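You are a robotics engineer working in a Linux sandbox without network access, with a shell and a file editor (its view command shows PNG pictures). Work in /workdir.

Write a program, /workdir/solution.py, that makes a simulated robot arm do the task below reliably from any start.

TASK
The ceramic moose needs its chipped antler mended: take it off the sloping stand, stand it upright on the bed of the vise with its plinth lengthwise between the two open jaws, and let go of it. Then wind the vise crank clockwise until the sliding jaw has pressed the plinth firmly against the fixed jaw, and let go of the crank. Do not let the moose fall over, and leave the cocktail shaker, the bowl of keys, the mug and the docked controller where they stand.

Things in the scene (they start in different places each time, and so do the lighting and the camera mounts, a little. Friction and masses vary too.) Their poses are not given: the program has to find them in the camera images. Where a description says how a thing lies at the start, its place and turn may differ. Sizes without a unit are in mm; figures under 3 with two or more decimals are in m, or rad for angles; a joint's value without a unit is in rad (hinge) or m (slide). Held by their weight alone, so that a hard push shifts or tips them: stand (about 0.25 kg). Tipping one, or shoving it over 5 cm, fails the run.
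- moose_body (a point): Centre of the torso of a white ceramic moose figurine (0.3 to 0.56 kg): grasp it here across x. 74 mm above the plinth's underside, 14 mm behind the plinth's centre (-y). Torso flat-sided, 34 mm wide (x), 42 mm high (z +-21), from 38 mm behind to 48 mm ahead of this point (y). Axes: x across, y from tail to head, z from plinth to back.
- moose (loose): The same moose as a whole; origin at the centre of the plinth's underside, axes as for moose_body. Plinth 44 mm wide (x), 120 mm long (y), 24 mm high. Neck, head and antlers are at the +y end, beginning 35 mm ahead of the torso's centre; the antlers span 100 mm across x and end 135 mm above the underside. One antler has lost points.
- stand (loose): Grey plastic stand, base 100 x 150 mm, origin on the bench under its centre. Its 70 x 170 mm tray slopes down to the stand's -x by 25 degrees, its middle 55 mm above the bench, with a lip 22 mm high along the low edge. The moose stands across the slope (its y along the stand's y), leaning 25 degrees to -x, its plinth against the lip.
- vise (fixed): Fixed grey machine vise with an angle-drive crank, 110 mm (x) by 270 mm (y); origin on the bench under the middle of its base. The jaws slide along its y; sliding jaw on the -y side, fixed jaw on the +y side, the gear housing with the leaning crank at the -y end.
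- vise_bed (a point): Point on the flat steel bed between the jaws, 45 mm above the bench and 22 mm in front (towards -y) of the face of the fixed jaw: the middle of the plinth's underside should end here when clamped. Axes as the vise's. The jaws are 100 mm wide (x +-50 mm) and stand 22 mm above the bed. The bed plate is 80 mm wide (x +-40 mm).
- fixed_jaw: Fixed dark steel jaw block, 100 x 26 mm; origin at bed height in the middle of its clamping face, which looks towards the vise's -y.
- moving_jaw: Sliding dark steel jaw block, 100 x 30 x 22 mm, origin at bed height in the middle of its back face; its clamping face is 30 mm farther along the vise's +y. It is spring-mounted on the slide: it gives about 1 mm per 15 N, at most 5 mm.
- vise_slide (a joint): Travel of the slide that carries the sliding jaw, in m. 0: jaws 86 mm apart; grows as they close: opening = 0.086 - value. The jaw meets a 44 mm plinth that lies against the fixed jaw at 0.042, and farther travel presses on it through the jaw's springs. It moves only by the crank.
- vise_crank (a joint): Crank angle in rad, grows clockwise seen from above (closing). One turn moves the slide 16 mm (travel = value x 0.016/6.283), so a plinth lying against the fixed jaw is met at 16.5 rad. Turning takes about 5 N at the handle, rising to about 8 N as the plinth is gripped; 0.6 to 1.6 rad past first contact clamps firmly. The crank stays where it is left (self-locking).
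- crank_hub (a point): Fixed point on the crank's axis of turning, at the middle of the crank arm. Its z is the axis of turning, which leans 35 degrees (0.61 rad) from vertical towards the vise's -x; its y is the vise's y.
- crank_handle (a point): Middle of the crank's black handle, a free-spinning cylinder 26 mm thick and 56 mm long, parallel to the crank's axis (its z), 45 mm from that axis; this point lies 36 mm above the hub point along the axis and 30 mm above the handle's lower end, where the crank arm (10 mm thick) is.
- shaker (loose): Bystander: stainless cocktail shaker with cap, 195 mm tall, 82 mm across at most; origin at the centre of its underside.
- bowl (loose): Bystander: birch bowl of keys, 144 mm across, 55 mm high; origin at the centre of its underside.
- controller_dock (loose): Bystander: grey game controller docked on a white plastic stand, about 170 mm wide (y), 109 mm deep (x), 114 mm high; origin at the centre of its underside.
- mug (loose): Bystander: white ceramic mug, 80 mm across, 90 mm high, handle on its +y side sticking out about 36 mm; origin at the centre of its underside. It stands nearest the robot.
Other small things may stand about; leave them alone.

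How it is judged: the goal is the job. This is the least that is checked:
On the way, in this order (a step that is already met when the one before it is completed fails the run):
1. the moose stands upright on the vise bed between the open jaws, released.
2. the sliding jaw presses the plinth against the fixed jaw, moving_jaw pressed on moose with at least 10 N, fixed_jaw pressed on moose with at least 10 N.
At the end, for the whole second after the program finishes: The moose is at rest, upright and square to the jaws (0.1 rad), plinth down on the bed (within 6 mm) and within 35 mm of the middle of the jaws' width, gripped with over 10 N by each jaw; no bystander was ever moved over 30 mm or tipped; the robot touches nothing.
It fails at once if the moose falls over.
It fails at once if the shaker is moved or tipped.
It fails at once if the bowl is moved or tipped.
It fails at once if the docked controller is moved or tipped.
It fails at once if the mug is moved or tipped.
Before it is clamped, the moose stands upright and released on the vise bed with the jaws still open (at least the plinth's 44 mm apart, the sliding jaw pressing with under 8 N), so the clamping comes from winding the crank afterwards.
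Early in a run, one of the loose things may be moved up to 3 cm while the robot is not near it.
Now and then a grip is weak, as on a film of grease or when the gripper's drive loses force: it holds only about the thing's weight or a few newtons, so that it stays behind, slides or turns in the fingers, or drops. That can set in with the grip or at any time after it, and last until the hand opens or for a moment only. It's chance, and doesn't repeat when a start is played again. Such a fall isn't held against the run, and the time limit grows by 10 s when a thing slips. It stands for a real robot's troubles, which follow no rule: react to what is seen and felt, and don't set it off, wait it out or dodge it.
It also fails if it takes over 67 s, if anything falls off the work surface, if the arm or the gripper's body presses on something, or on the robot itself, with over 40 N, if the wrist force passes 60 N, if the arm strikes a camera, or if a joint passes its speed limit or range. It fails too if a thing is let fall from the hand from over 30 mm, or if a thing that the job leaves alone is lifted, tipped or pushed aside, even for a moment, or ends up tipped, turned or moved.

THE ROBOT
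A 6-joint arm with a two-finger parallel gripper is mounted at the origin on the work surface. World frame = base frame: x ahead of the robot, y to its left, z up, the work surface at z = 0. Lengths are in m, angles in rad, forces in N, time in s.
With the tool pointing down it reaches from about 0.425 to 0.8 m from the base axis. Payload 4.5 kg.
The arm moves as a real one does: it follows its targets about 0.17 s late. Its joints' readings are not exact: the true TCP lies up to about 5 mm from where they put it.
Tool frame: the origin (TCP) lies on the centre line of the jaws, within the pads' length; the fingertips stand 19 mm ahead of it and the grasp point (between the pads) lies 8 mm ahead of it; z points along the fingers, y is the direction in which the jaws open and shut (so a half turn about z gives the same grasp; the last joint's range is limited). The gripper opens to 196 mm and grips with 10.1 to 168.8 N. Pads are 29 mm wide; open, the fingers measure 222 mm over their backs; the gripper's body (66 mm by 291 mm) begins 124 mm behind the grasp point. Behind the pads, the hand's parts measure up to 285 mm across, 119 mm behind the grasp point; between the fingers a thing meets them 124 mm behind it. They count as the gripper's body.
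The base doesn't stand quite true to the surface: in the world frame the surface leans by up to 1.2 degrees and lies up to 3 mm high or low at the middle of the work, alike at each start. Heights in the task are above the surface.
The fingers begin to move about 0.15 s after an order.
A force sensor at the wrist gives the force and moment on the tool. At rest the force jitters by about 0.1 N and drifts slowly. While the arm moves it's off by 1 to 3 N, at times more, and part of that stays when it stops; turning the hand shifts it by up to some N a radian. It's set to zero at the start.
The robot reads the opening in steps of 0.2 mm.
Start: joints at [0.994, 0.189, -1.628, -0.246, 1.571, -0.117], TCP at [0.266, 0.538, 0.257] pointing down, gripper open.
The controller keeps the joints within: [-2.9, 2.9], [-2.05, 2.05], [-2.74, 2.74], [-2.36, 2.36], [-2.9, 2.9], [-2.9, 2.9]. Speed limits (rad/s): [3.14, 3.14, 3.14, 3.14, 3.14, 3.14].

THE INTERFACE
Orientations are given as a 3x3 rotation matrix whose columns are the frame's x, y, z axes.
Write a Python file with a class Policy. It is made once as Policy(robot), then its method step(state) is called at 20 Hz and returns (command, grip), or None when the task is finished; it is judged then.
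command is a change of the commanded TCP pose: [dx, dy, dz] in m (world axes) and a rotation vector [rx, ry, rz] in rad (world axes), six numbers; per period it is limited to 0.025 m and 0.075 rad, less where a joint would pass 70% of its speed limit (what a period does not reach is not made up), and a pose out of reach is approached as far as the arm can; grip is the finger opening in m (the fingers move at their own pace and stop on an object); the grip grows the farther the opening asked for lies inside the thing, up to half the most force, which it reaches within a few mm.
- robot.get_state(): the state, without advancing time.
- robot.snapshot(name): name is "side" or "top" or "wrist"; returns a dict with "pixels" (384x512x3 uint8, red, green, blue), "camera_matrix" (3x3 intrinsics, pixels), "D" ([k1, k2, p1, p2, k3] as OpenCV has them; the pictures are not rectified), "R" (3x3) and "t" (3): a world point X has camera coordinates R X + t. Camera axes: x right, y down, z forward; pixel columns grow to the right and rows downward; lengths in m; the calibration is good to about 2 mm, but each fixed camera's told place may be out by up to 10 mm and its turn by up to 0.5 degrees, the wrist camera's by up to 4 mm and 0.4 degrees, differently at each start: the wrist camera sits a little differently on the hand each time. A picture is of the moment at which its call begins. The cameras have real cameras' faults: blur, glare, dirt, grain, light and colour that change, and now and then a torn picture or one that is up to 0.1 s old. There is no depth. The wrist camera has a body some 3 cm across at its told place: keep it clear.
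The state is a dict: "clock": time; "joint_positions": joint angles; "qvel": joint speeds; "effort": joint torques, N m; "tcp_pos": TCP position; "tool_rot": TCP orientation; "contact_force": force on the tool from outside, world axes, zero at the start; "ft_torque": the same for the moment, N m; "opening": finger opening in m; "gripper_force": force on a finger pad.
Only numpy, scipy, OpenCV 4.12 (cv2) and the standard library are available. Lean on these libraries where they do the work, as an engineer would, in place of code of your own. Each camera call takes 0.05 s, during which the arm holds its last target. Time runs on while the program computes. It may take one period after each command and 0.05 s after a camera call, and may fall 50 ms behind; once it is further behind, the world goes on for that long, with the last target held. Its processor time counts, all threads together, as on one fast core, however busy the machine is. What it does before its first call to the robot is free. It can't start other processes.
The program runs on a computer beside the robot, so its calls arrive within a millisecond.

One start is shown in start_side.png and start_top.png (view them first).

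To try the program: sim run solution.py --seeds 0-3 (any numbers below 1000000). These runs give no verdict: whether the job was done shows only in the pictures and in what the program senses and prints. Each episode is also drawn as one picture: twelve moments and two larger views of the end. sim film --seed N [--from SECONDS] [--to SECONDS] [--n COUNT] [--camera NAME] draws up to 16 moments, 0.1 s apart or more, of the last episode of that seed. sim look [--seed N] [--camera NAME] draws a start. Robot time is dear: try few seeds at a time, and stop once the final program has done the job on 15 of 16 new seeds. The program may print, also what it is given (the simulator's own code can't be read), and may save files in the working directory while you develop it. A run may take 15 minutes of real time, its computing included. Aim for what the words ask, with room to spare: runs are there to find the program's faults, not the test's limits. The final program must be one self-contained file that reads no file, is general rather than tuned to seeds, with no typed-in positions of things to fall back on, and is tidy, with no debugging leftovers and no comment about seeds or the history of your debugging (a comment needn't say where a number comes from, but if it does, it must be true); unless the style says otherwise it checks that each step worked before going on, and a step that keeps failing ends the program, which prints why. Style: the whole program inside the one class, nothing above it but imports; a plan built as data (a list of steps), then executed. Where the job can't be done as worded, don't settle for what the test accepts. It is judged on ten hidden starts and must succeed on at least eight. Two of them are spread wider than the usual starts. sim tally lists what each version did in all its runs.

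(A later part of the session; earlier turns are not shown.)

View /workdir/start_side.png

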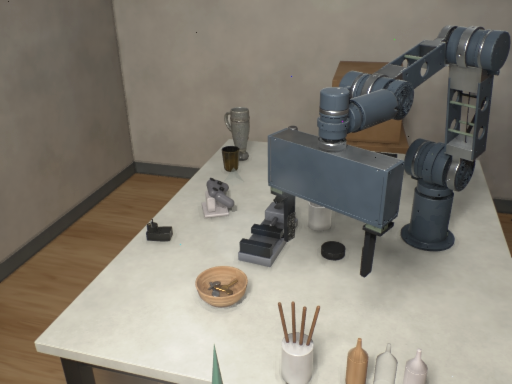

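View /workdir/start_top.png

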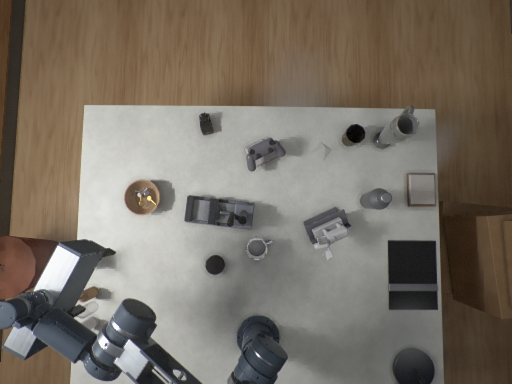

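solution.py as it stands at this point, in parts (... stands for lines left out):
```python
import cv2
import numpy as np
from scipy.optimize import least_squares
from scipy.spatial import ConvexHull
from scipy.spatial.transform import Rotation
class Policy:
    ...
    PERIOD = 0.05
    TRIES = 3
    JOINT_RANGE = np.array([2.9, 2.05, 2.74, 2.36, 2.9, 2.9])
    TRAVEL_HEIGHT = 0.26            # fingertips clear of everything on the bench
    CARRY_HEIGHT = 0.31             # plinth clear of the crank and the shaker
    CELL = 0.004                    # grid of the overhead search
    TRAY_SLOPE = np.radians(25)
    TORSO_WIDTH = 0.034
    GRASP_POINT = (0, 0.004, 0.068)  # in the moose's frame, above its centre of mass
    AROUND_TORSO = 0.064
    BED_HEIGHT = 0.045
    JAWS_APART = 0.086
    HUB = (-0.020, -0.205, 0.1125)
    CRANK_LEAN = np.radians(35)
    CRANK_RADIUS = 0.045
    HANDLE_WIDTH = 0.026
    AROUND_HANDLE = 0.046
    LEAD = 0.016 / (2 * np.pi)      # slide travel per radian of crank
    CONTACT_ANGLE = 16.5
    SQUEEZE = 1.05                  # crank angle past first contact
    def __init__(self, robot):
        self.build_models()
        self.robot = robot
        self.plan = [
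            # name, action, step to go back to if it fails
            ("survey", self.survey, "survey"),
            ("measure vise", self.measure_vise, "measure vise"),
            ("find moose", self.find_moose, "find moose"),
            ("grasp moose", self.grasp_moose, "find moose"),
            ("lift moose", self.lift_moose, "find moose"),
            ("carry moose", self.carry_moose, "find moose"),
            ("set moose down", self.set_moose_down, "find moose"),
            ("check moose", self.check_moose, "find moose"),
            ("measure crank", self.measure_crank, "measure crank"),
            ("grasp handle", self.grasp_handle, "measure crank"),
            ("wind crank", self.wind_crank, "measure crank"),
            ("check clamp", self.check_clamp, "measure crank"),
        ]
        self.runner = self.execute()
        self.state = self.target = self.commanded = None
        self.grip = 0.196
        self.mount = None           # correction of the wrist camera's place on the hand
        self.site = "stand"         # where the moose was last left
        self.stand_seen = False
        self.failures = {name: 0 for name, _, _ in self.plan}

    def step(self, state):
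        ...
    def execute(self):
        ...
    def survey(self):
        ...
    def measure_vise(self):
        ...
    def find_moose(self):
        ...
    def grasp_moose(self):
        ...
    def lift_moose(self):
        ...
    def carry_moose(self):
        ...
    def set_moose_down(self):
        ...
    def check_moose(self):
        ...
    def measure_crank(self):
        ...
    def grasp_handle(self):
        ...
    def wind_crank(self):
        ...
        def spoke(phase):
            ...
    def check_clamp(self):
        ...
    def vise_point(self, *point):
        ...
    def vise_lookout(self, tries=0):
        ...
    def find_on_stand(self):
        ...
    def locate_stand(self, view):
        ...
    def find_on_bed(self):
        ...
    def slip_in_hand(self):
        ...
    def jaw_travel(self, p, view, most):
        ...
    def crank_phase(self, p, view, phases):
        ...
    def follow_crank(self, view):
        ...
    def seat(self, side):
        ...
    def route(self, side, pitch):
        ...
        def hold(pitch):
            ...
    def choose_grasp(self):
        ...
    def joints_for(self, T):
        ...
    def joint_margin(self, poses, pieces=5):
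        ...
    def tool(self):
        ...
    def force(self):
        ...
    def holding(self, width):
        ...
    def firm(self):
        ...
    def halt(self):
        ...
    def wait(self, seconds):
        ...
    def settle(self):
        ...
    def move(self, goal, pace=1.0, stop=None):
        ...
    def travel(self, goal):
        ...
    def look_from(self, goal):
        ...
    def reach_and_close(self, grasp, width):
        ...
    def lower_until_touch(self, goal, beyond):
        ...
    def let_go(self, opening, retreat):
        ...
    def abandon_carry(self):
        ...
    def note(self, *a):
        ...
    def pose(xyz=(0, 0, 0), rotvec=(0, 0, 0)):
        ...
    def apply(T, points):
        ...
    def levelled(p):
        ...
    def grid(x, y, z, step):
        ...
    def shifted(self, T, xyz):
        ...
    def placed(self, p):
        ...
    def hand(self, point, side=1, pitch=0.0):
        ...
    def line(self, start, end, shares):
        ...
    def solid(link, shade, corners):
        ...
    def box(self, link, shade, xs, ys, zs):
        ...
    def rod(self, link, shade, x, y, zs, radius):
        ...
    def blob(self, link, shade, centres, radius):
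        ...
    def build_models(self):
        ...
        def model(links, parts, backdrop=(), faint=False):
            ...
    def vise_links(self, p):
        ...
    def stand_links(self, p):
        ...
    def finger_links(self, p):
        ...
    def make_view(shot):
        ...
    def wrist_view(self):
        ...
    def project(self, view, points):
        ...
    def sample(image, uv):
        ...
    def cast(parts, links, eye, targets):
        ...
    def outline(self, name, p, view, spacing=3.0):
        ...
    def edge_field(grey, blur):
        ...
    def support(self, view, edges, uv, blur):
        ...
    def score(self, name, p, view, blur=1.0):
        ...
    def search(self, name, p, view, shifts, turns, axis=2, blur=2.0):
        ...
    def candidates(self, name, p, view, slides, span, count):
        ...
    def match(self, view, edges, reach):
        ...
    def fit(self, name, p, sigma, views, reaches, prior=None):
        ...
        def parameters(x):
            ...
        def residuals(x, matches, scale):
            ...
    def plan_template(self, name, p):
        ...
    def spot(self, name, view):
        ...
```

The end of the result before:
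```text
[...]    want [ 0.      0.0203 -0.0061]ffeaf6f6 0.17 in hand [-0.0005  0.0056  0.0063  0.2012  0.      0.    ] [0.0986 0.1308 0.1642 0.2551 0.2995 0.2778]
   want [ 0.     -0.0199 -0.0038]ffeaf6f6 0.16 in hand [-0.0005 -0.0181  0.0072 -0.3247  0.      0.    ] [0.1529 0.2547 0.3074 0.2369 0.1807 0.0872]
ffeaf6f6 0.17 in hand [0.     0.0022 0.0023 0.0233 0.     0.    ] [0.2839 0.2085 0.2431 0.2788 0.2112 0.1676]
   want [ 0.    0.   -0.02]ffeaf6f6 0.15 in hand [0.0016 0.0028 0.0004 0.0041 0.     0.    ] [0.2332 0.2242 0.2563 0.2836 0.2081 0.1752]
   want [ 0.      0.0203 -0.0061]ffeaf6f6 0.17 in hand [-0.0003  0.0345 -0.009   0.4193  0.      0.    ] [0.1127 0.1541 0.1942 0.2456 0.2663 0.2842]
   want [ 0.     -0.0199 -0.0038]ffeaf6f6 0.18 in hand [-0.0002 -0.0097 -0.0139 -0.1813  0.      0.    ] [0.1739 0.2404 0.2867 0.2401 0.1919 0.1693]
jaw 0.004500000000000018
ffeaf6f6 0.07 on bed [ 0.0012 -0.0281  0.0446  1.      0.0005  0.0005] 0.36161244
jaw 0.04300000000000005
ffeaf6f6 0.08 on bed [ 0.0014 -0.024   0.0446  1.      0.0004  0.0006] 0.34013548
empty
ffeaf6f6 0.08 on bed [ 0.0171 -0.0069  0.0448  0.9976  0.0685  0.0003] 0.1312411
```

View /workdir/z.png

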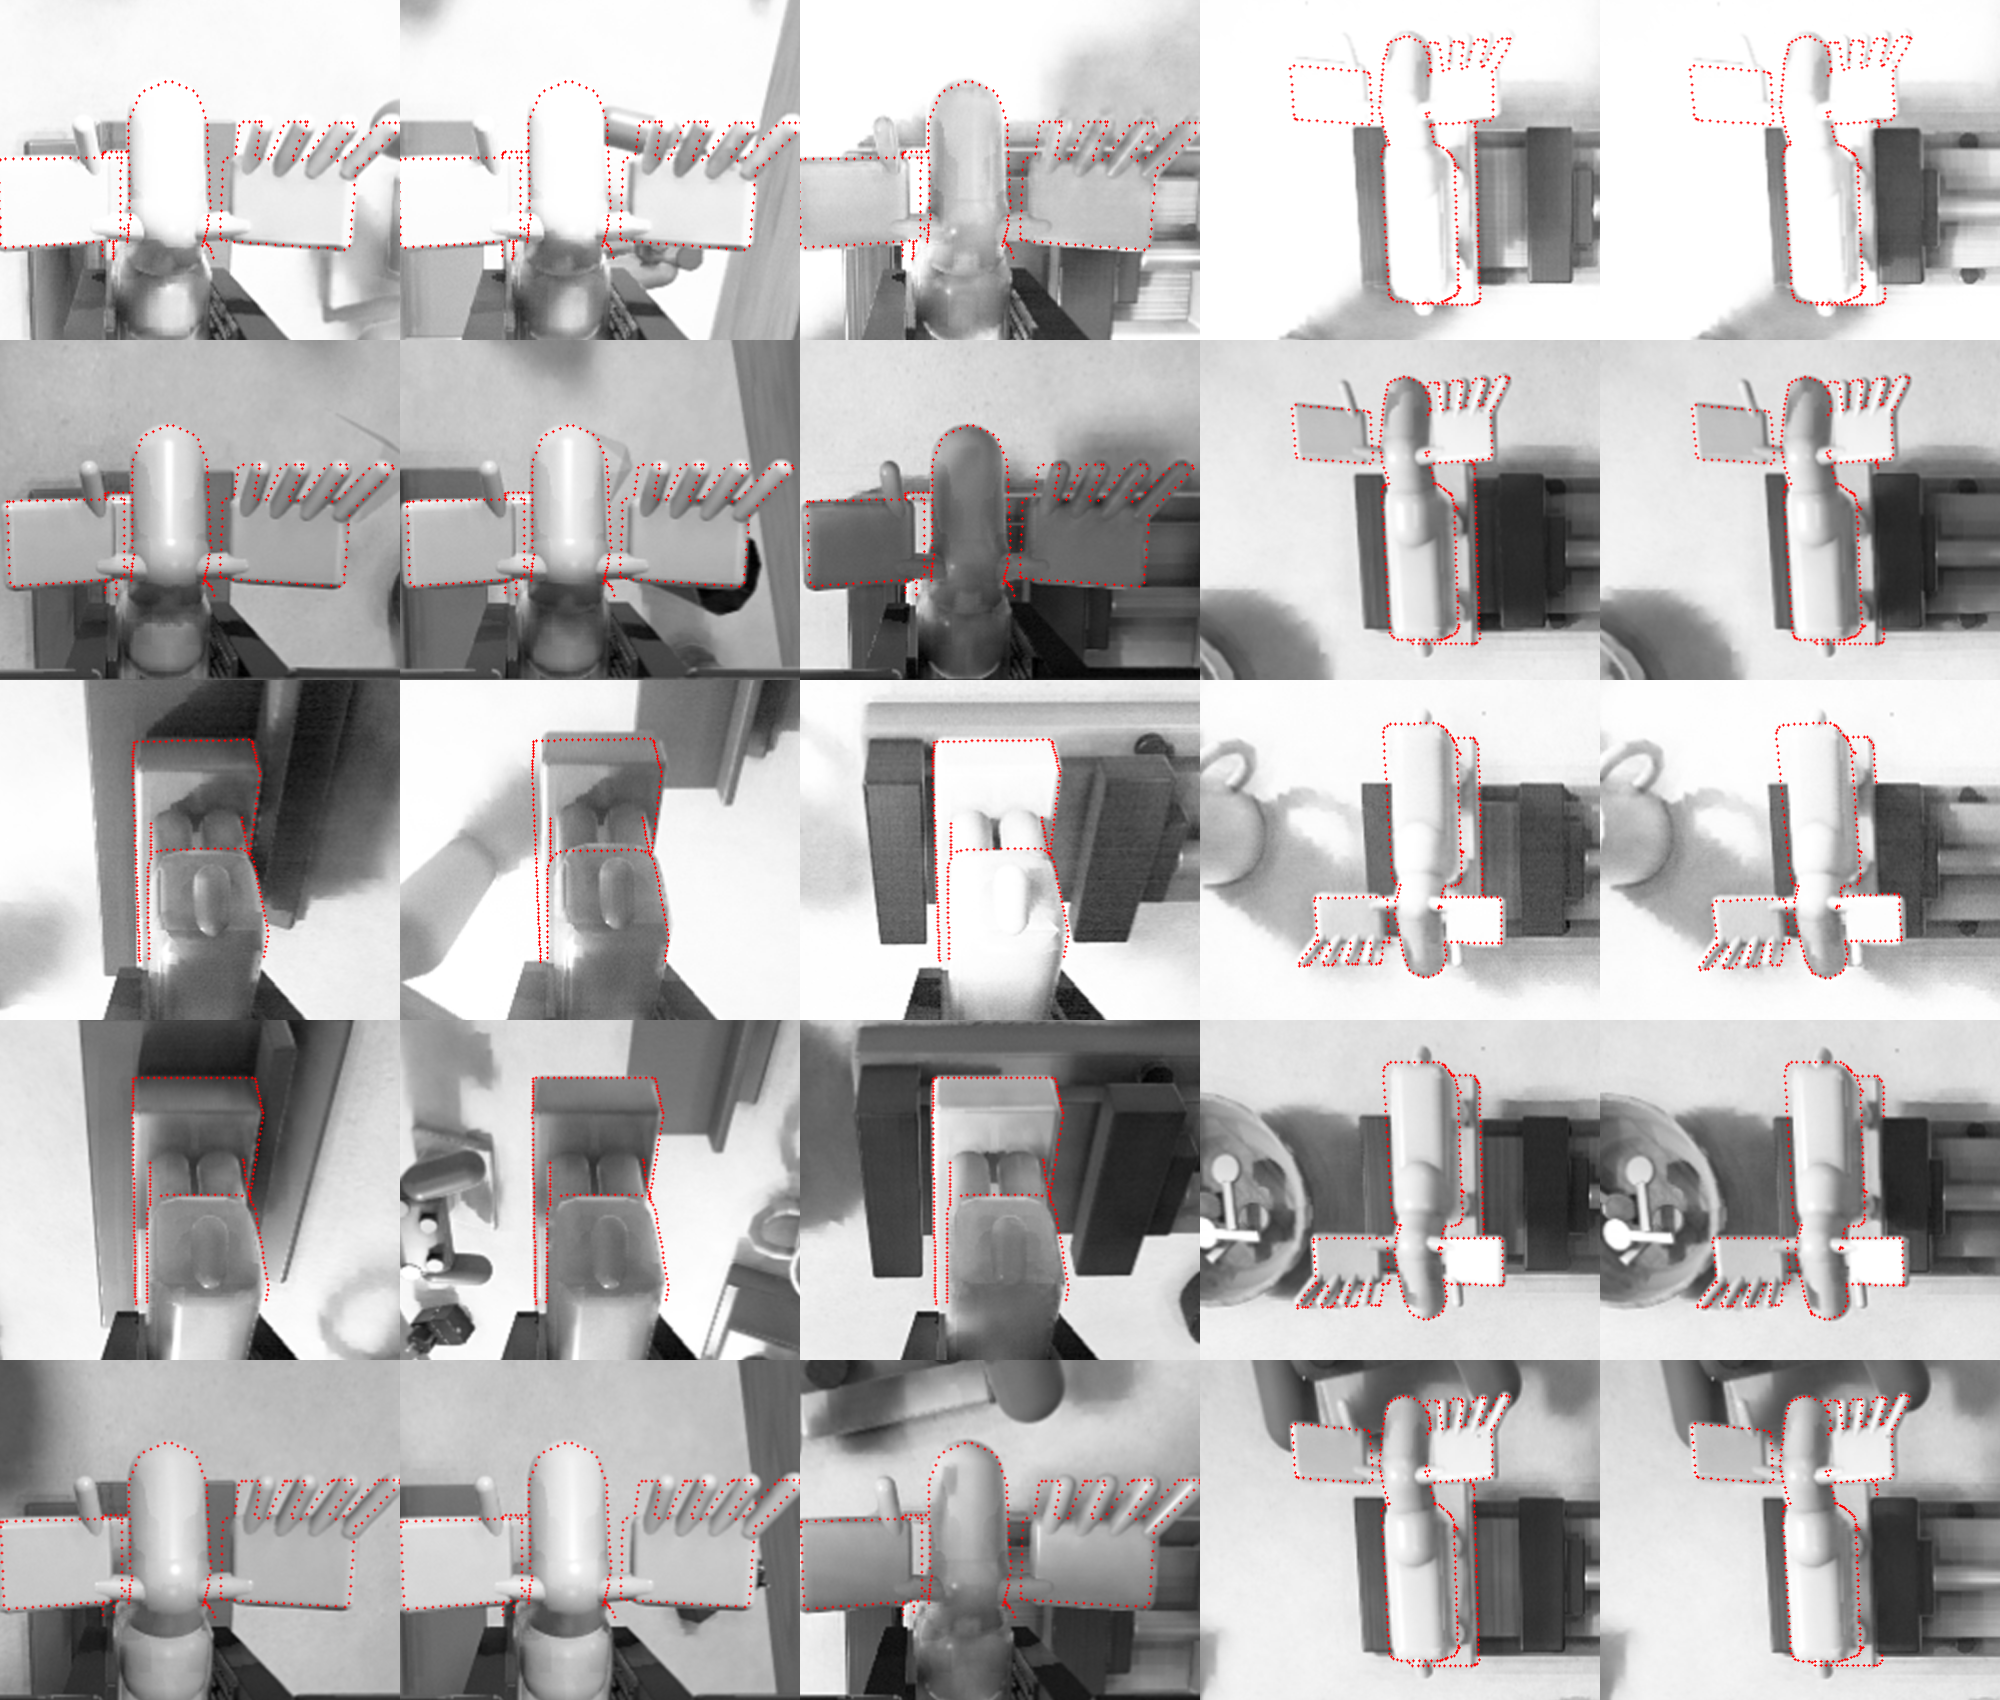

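```bash
cd /workdir; cat > dev/log.py <<'E'


import pickle, traceback
class Rec:
    def __init__(s,r,o): s.r=r; s.o=o
    def snapshot(s,n):
        c=s.r.snapshot(n); s.o.shots.append((n,s.o.state,c,s.o.phase)); return c
Base=Policy
class Policy(Base):
    def __init__(s,r):
        np.set_printoptions(precision=4,suppress=True,linewidth=200)
        s.shots=[];s.log=[];s.phase='';s.trace=None
        super().__init__(Rec(r,s))
        def wrap(n,a):
            def f():
                s.phase=n
                if n=='lift moose': s.robot.snapshot('wrist')
                return (yield from a())
            return f
        s.plan=[(n,wrap(n,a),b) for n,a,b in s.plan]
    def note(s,*a):
        if a[0]=='spot': return
        if a[0]=='vise': a=a[:3]
        print('%.1f'%s.state['clock'],*[round(float(x),4) if isinstance(x,(float,np.floating)) else x for x in a])
    def step(s,st):
        try: c=super().step(st)
        except Exception: print(traceback.format_exc()); c=None
        s.log.append((st,s.target,s.grip,s.phase,s.trace)); s.trace=None
        if c is None or (np.linalg.norm(st['contact_force'])>45 and not hasattr(s,'sv')):
            s.sv=1
            k='%08x'%(int(s.shots[0][2]['t'][0]*1e9)&0xffffffff)
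            print('saved',k)
            pickle.dump(dict(log=s.log,shots=s.shots,vise=s.vise,stand=getattr(s,'stand',None),mount=s.mount),open(f'data/s_{k}.pkl','wb'))
        return c
E
sed -i 's/data\/r_/data\/s_/' dev/show.py dev/t7.py
cat solution.py dev/log.py > dev/run.py; sim run dev/run.py --seeds 4,44,45,100,101,102
```

```text
seed 4: ran (37.8 s, 1.6 s of it while the program computed)
  peaks (forces smoothed over 0.04 s; joint_speed as a share of its limit): {'wrist_N': 13.5, 'joint_speed': 0.57}
  printed:
    2.4 vise [ 0.6173  0.2305 -0.0073  0.0088  0.0042 -0.2869  0.0175  4.2619] 0.5437
    5.4 stand [ 0.572  -0.2883 -0.0104  0.0118  0.0056 -0.292   0.0132] 0.4412
    5.4 choice (1, np.float64(0.0))
    7.4 stand [ 0.5751 -0.2891 -0.0097  0.0103  0.0063 -0.3036  0.0133] 0.3952
    10.8 closed 0.0337 84.2268 [ 0.8253 -0.0687  0.1201]
    11.8 in hand [-0.0005 -0.001   0.0041 -0.0055  0.      0.    ] [0.227  0.2194 0.2473 0.237  0.2236 0.1972]
    17.4 in hand [-0.0009  0.0001  0.0044  0.0061  0.      0.    ] [0.2949 0.2113 0.2431 0.2966 0.2734 0.1809]
    20.0 touch 0.004 [-1.3803  0.1597  5.5646]
    22.6 on bed [ 0.0004 -0.029   0.0442  1.      0.0063 -0.0001] 0.3417
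    22.6 crank [ 0.0003 -0.     -0.0001  0.      0.      0.      0.      0.003 ] 0.6114
    25.6 closed 0.0242 84.3512 [-2.1447 -2.4333  2.5037]
    33.9 wound 1.0465 2.2745 False 166
    36.4 crank [ 0.0004 -0.0001 -0.0001  0.      0.      0.      0.     -0.0733] 0.661
    36.4 clamp 0.9732 0.0435
    36.4 on bed [ 0.0003 -0.0226  0.0442  1.     -0.0039 -0.0002] 0.3331
    The moose is clamped.
    saved 0117ea1c
seed 44: ran (39.93 s, 1.78 s of it while the program computed)
  peaks (forces smoothed over 0.04 s; joint_speed as a share of its limit): {'wrist_N': 12.22, 'joint_speed': 0.57}
  printed:
    2.0 vise [ 0.4297  0.3982 -0.0009  0.0005  0.0026  0.3375  0.0215  5.8549] 0.4772
    4.7 stand [ 0.4645 -0.0827 -0.0038 -0.0038  0.0039 -0.1444  0.0171] 0.4097
    4.7 choice (-1, np.float64(0.65))
    9.0 stand [ 0.4682 -0.0822  0.      0.007   0.0058 -0.1447  0.0198] 0.3912
    12.7 closed 0.0337 84.2697 [-0.7209 -0.0842 -0.4801]
    13.7 in hand [-0.0003  0.0018 -0.0067 -0.0179  0.      0.    ] [0.3432 0.2902 0.3141 0.3549 0.3015 0.3097]
    19.7 in hand [ 0.0006 -0.0004 -0.0027 -0.0087  0.      0.    ] [0.4196 0.491  0.5154 0.4883 0.366  0.3349]
    21.8 touch 0.0083 [-0.4952 -0.5216  6.4107]
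    25.6 on bed [-0.0013 -0.0285  0.044  -1.      0.0032  0.0008] 0.3832
    25.6 crank [ 0.0002  0.0002 -0.      0.      0.      0.      0.     -0.2367] 0.4762
    28.6 closed 0.0243 84.3383 [ 0.2608  0.1928 -0.7385]
    36.0 wound 1.0431 1.8992 False 149
    38.5 crank [ 0.0001  0.0001 -0.0001  0.      0.      0.      0.     -0.102 ] 0.6173
    38.5 clamp 0.9411 0.0435
    38.5 on bed [-0.0013 -0.0219  0.0445 -0.9999 -0.0144  0.0008] 0.3534
    The moose is clamped.
    saved 016d4775
seed 45: ran (47.39 s, 2.29 s of it while the program computed)
  peaks (forces smoothed over 0.04 s; joint_speed as a share of its limit): {'wrist_N': 12.25, 'joint_speed': 0.56}
  printed:
    2.7 vise [ 0.6538  0.2687 -0.0051  0.0053  0.0035  0.2243  0.012   1.8222] 0.4779
    5.3 stand [ 0.6794 -0.2323 -0.007   0.      0.0001  0.0852  0.004 ] 0.3315
    5.3 choice (1, np.float64(0.0))
    7.6 stand [ 0.6815 -0.2318 -0.0073  0.0034  0.0055  0.0843  0.0044] 0.3492
    10.9 closed 0.034 8.4761 [-0.8133  0.0769 -0.0542]
    'grasp moose': the grip is weak; going back to 'find moose'.
    13.7 stand [ 0.6796 -0.2322 -0.0076  0.0036  0.0007  0.0862  0.0042] 0.3371
    13.7 choice (1, np.float64(0.0))
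    15.8 stand [ 0.6813 -0.2317 -0.0069  0.0041  0.0041  0.0833  0.0044] 0.346
    19.2 closed 0.0337 84.388 [ 0.4346  0.0327 -0.17  ]
    20.2 in hand [-0.0003 -0.0019  0.0026 -0.0074  0.      0.    ] [0.2209 0.1196 0.1833 0.201  0.1698 0.1194]
    25.5 in hand [-0.001   0.0006  0.0043  0.0181  0.      0.    ] [0.2424 0.1668 0.1977 0.2305 0.2351 0.125 ]
    28.0 touch 0.0038 [-0.7313 -0.5869  3.5153]
    30.6 on bed [ 0.0008 -0.0292  0.0441  0.9999 -0.0121  0.0005] 0.3204
    30.6 crank [ 0.      0.0003 -0.0002  0.      0.      0.      0.     -0.0078] 0.6054
    33.9 closed 0.0242 84.3345 [-2.8594  0.0014  3.0479]
    43.5 wound 1.0439 1.6021 False 193
    46.0 crank [ 0.0001  0.0003 -0.0002  0.      0.      0.      0.     -0.0754] 0.6059
    46.0 clamp 0.9686 0.0445
    46.0 on bed [ 0.0009 -0.0224  0.0442  1.     -0.0008 -0.0003] 0.2974
    The moose is clamped.
    saved 00b75acd
seed 100: ran (40.34 s, 1.69 s of it while the program computed)
  peaks (forces smoothed over 0.04 s; joint_speed as a share of its limit): {'wrist_N': 12.59, 'joint_speed': 0.55}
  printed:
    2.5 vise [ 0.6301  0.2336 -0.0038  0.0058  0.003  -0.3195  0.0134  2.3061] 0.5349
    6.0 stand [ 0.6283 -0.2746 -0.007   0.01    0.0001  0.3663  0.0166] 0.4173
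    6.0 choice (1, np.float64(0.0))
    7.9 stand [ 0.6294 -0.2744 -0.0054  0.0075 -0.      0.3529  0.0159] 0.4035
    11.4 closed 0.0337 84.2608 [ 0.2752  0.3972 -0.5414]
    12.3 in hand [ 0.0004  0.      0.0042 -0.0024  0.      0.    ] [0.2429 0.1948 0.1982 0.244  0.2187 0.1419]
    18.7 in hand [0.0005 0.0005 0.0032 0.0099 0.     0.    ] [0.259  0.1683 0.1757 0.2614 0.2012 0.1342]
    21.3 touch 0.0035 [-0.5683 -0.2731  4.5183]
    23.9 on bed [ 0.0004 -0.0309  0.0448  1.     -0.0026 -0.0001] 0.3312
    23.9 crank [ 0.0003 -0.     -0.0001  0.      0.      0.      0.     -0.0046] 0.6131
    27.1 closed 0.0243 84.2944 [3.4438 3.9852 0.1757]
    36.4 wound 1.0428 1.4851 False 186
    38.9 crank [ 0.0002 -0.     -0.0001  0.      0.      0.      0.     -0.0482] 0.62
    38.9 clamp 0.9946 0.0415
    38.9 on bed [ 0.0007 -0.0233  0.0448  1.     -0.0004  0.0006] 0.3071
    The moose is clamped.
    saved ff807e6d
seed 101: ran (42.83 s, 1.43 s of it while the program computed)
  peaks (forces smoothed over 0.04 s; joint_speed as a share of its limit): {'wrist_N': 10.79, 'joint_speed': 0.49}
  printed:
    3.6 vise [ 0.532  -0.0818 -0.0065  0.0063 -0.0024  0.0731 -0.0017  3.4297] 0.6001
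    6.0 stand [ 0.5856  0.191  -0.002   0.0105  0.0061 -0.1152  0.0108] 0.4436
    6.0 choice (1, np.float64(0.0))
    7.9 stand [ 0.5875  0.1889 -0.0047  0.0066  0.0124 -0.12    0.0132] 0.4235
    11.3 closed 0.0337 84.2579 [-2.1837 -1.2991  8.0222]
    12.2 in hand [-0.0007 -0.0024  0.0064 -0.0115  0.      0.    ] [0.259  0.1887 0.2396 0.2413 0.1854 0.1623]
    17.3 in hand [-0.0002 -0.0028  0.0027  0.0003  0.      0.    ] [0.2067 0.2323 0.2799 0.2948 0.2925 0.1784]
    20.2 touch -0.0003 [-1.7251  0.4922  6.9851]
    22.8 on bed [ 0.0007 -0.0298  0.044   1.      0.0064  0.0002] 0.3088
    22.8 crank [ 0.0001 -0.0001 -0.0001  0.      0.      0.      0.      0.0001] 0.6961
    26.0 closed 0.0242 84.3378 [ 1.3402 -1.7985  0.6158]
    38.9 wound 1.0439 3.0531 False 260
    41.4 crank [ 0.0002  0.0001 -0.0002  0.      0.      0.      0.     -0.0863] 0.6965
    41.4 clamp 0.9575 0.0435
    41.4 on bed [ 0.0001 -0.0227  0.0441  1.      0.0013  0.0004] 0.3118
    The moose is clamped.
    saved 01024ee4
seed 102: ran (47.53 s, 2.28 s of it while the program computed)
  peaks (forces smoothed over 0.04 s; joint_speed as a share of its limit): {'wrist_N': 14.74, 'joint_speed': 0.58}
  printed:
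    2.2 vise [ 0.5027  0.3791 -0.0058  0.0074  0.0019 -0.1342  0.0127  1.9435] 0.4723
    5.5 stand [ 0.5365 -0.1412 -0.0084  0.0023  0.0025  0.0605 -0.0144] 0.4019
    5.5 choice (1, np.float64(0.0))
    7.2 stand [ 0.5397 -0.1409 -0.0076  0.0033  0.0023  0.0475 -0.0158] 0.3854
    10.7 closed 0.034 13.5984 [-1.3802  0.7214  0.2143]
    'grasp moose': the grip is weak; going back to 'find moose'.
    13.3 stand [ 0.5366 -0.1413 -0.0083  0.0011  0.0031  0.0498 -0.0148] 0.4088
    13.3 choice (1, np.float64(0.0))
    15.1 stand [ 0.5393 -0.1412 -0.0071  0.0032  0.0018  0.0384 -0.0159] 0.3782
    18.6 closed 0.0337 84.2773 [0.1515 0.355  0.8366]
    19.6 in hand [-0.0012 -0.0002  0.0043 -0.0006  0.      0.    ] [0.2664 0.2019 0.2183 0.2664 0.2623 0.1723]
    25.9 in hand [-0.0012 -0.0011  0.0057 -0.0058  0.      0.    ] [0.2418 0.1421 0.1687 0.2472 0.2034 0.1735]
    28.2 touch 0.0046 [-0.6718 -1.7165  4.1214]
    30.8 on bed [ 0.0002 -0.0292  0.0446  0.9998  0.0214  0.0006] 0.3241
    30.8 crank [ 0.0003  0.0006 -0.0003  0.      0.      0.      0.     -0.0212] 0.5198
    34.1 closed 0.0242 84.3533 [ 2.0463  4.7194 -0.0745]
    43.6 wound 1.048 1.1993 False 190
    46.1 crank [ 0.0003  0.0006 -0.0003  0.      0.      0.      0.     -0.0198] 0.5232
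    46.1 clamp 1.0281 0.043
    46.1 on bed [ 0.0006 -0.0222  0.0447  1.      0.0078  0.0004] 0.3201
    The moose is clamped.
    saved 00a88e18
seed 4 drawn, picture: /workdir/pics/film_30_4.png
seed 44 drawn, picture: /workdir/pics/film_30_44.png
seed 45 drawn, picture: /workdir/pics/film_30_45.png
seed 100 drawn, picture: /workdir/pics/film_30_100.png
seed 101 drawn, picture: /workdir/pics/film_30_101.png
seed 102 drawn, picture: /workdir/pics/film_30_102.png
6 run
```

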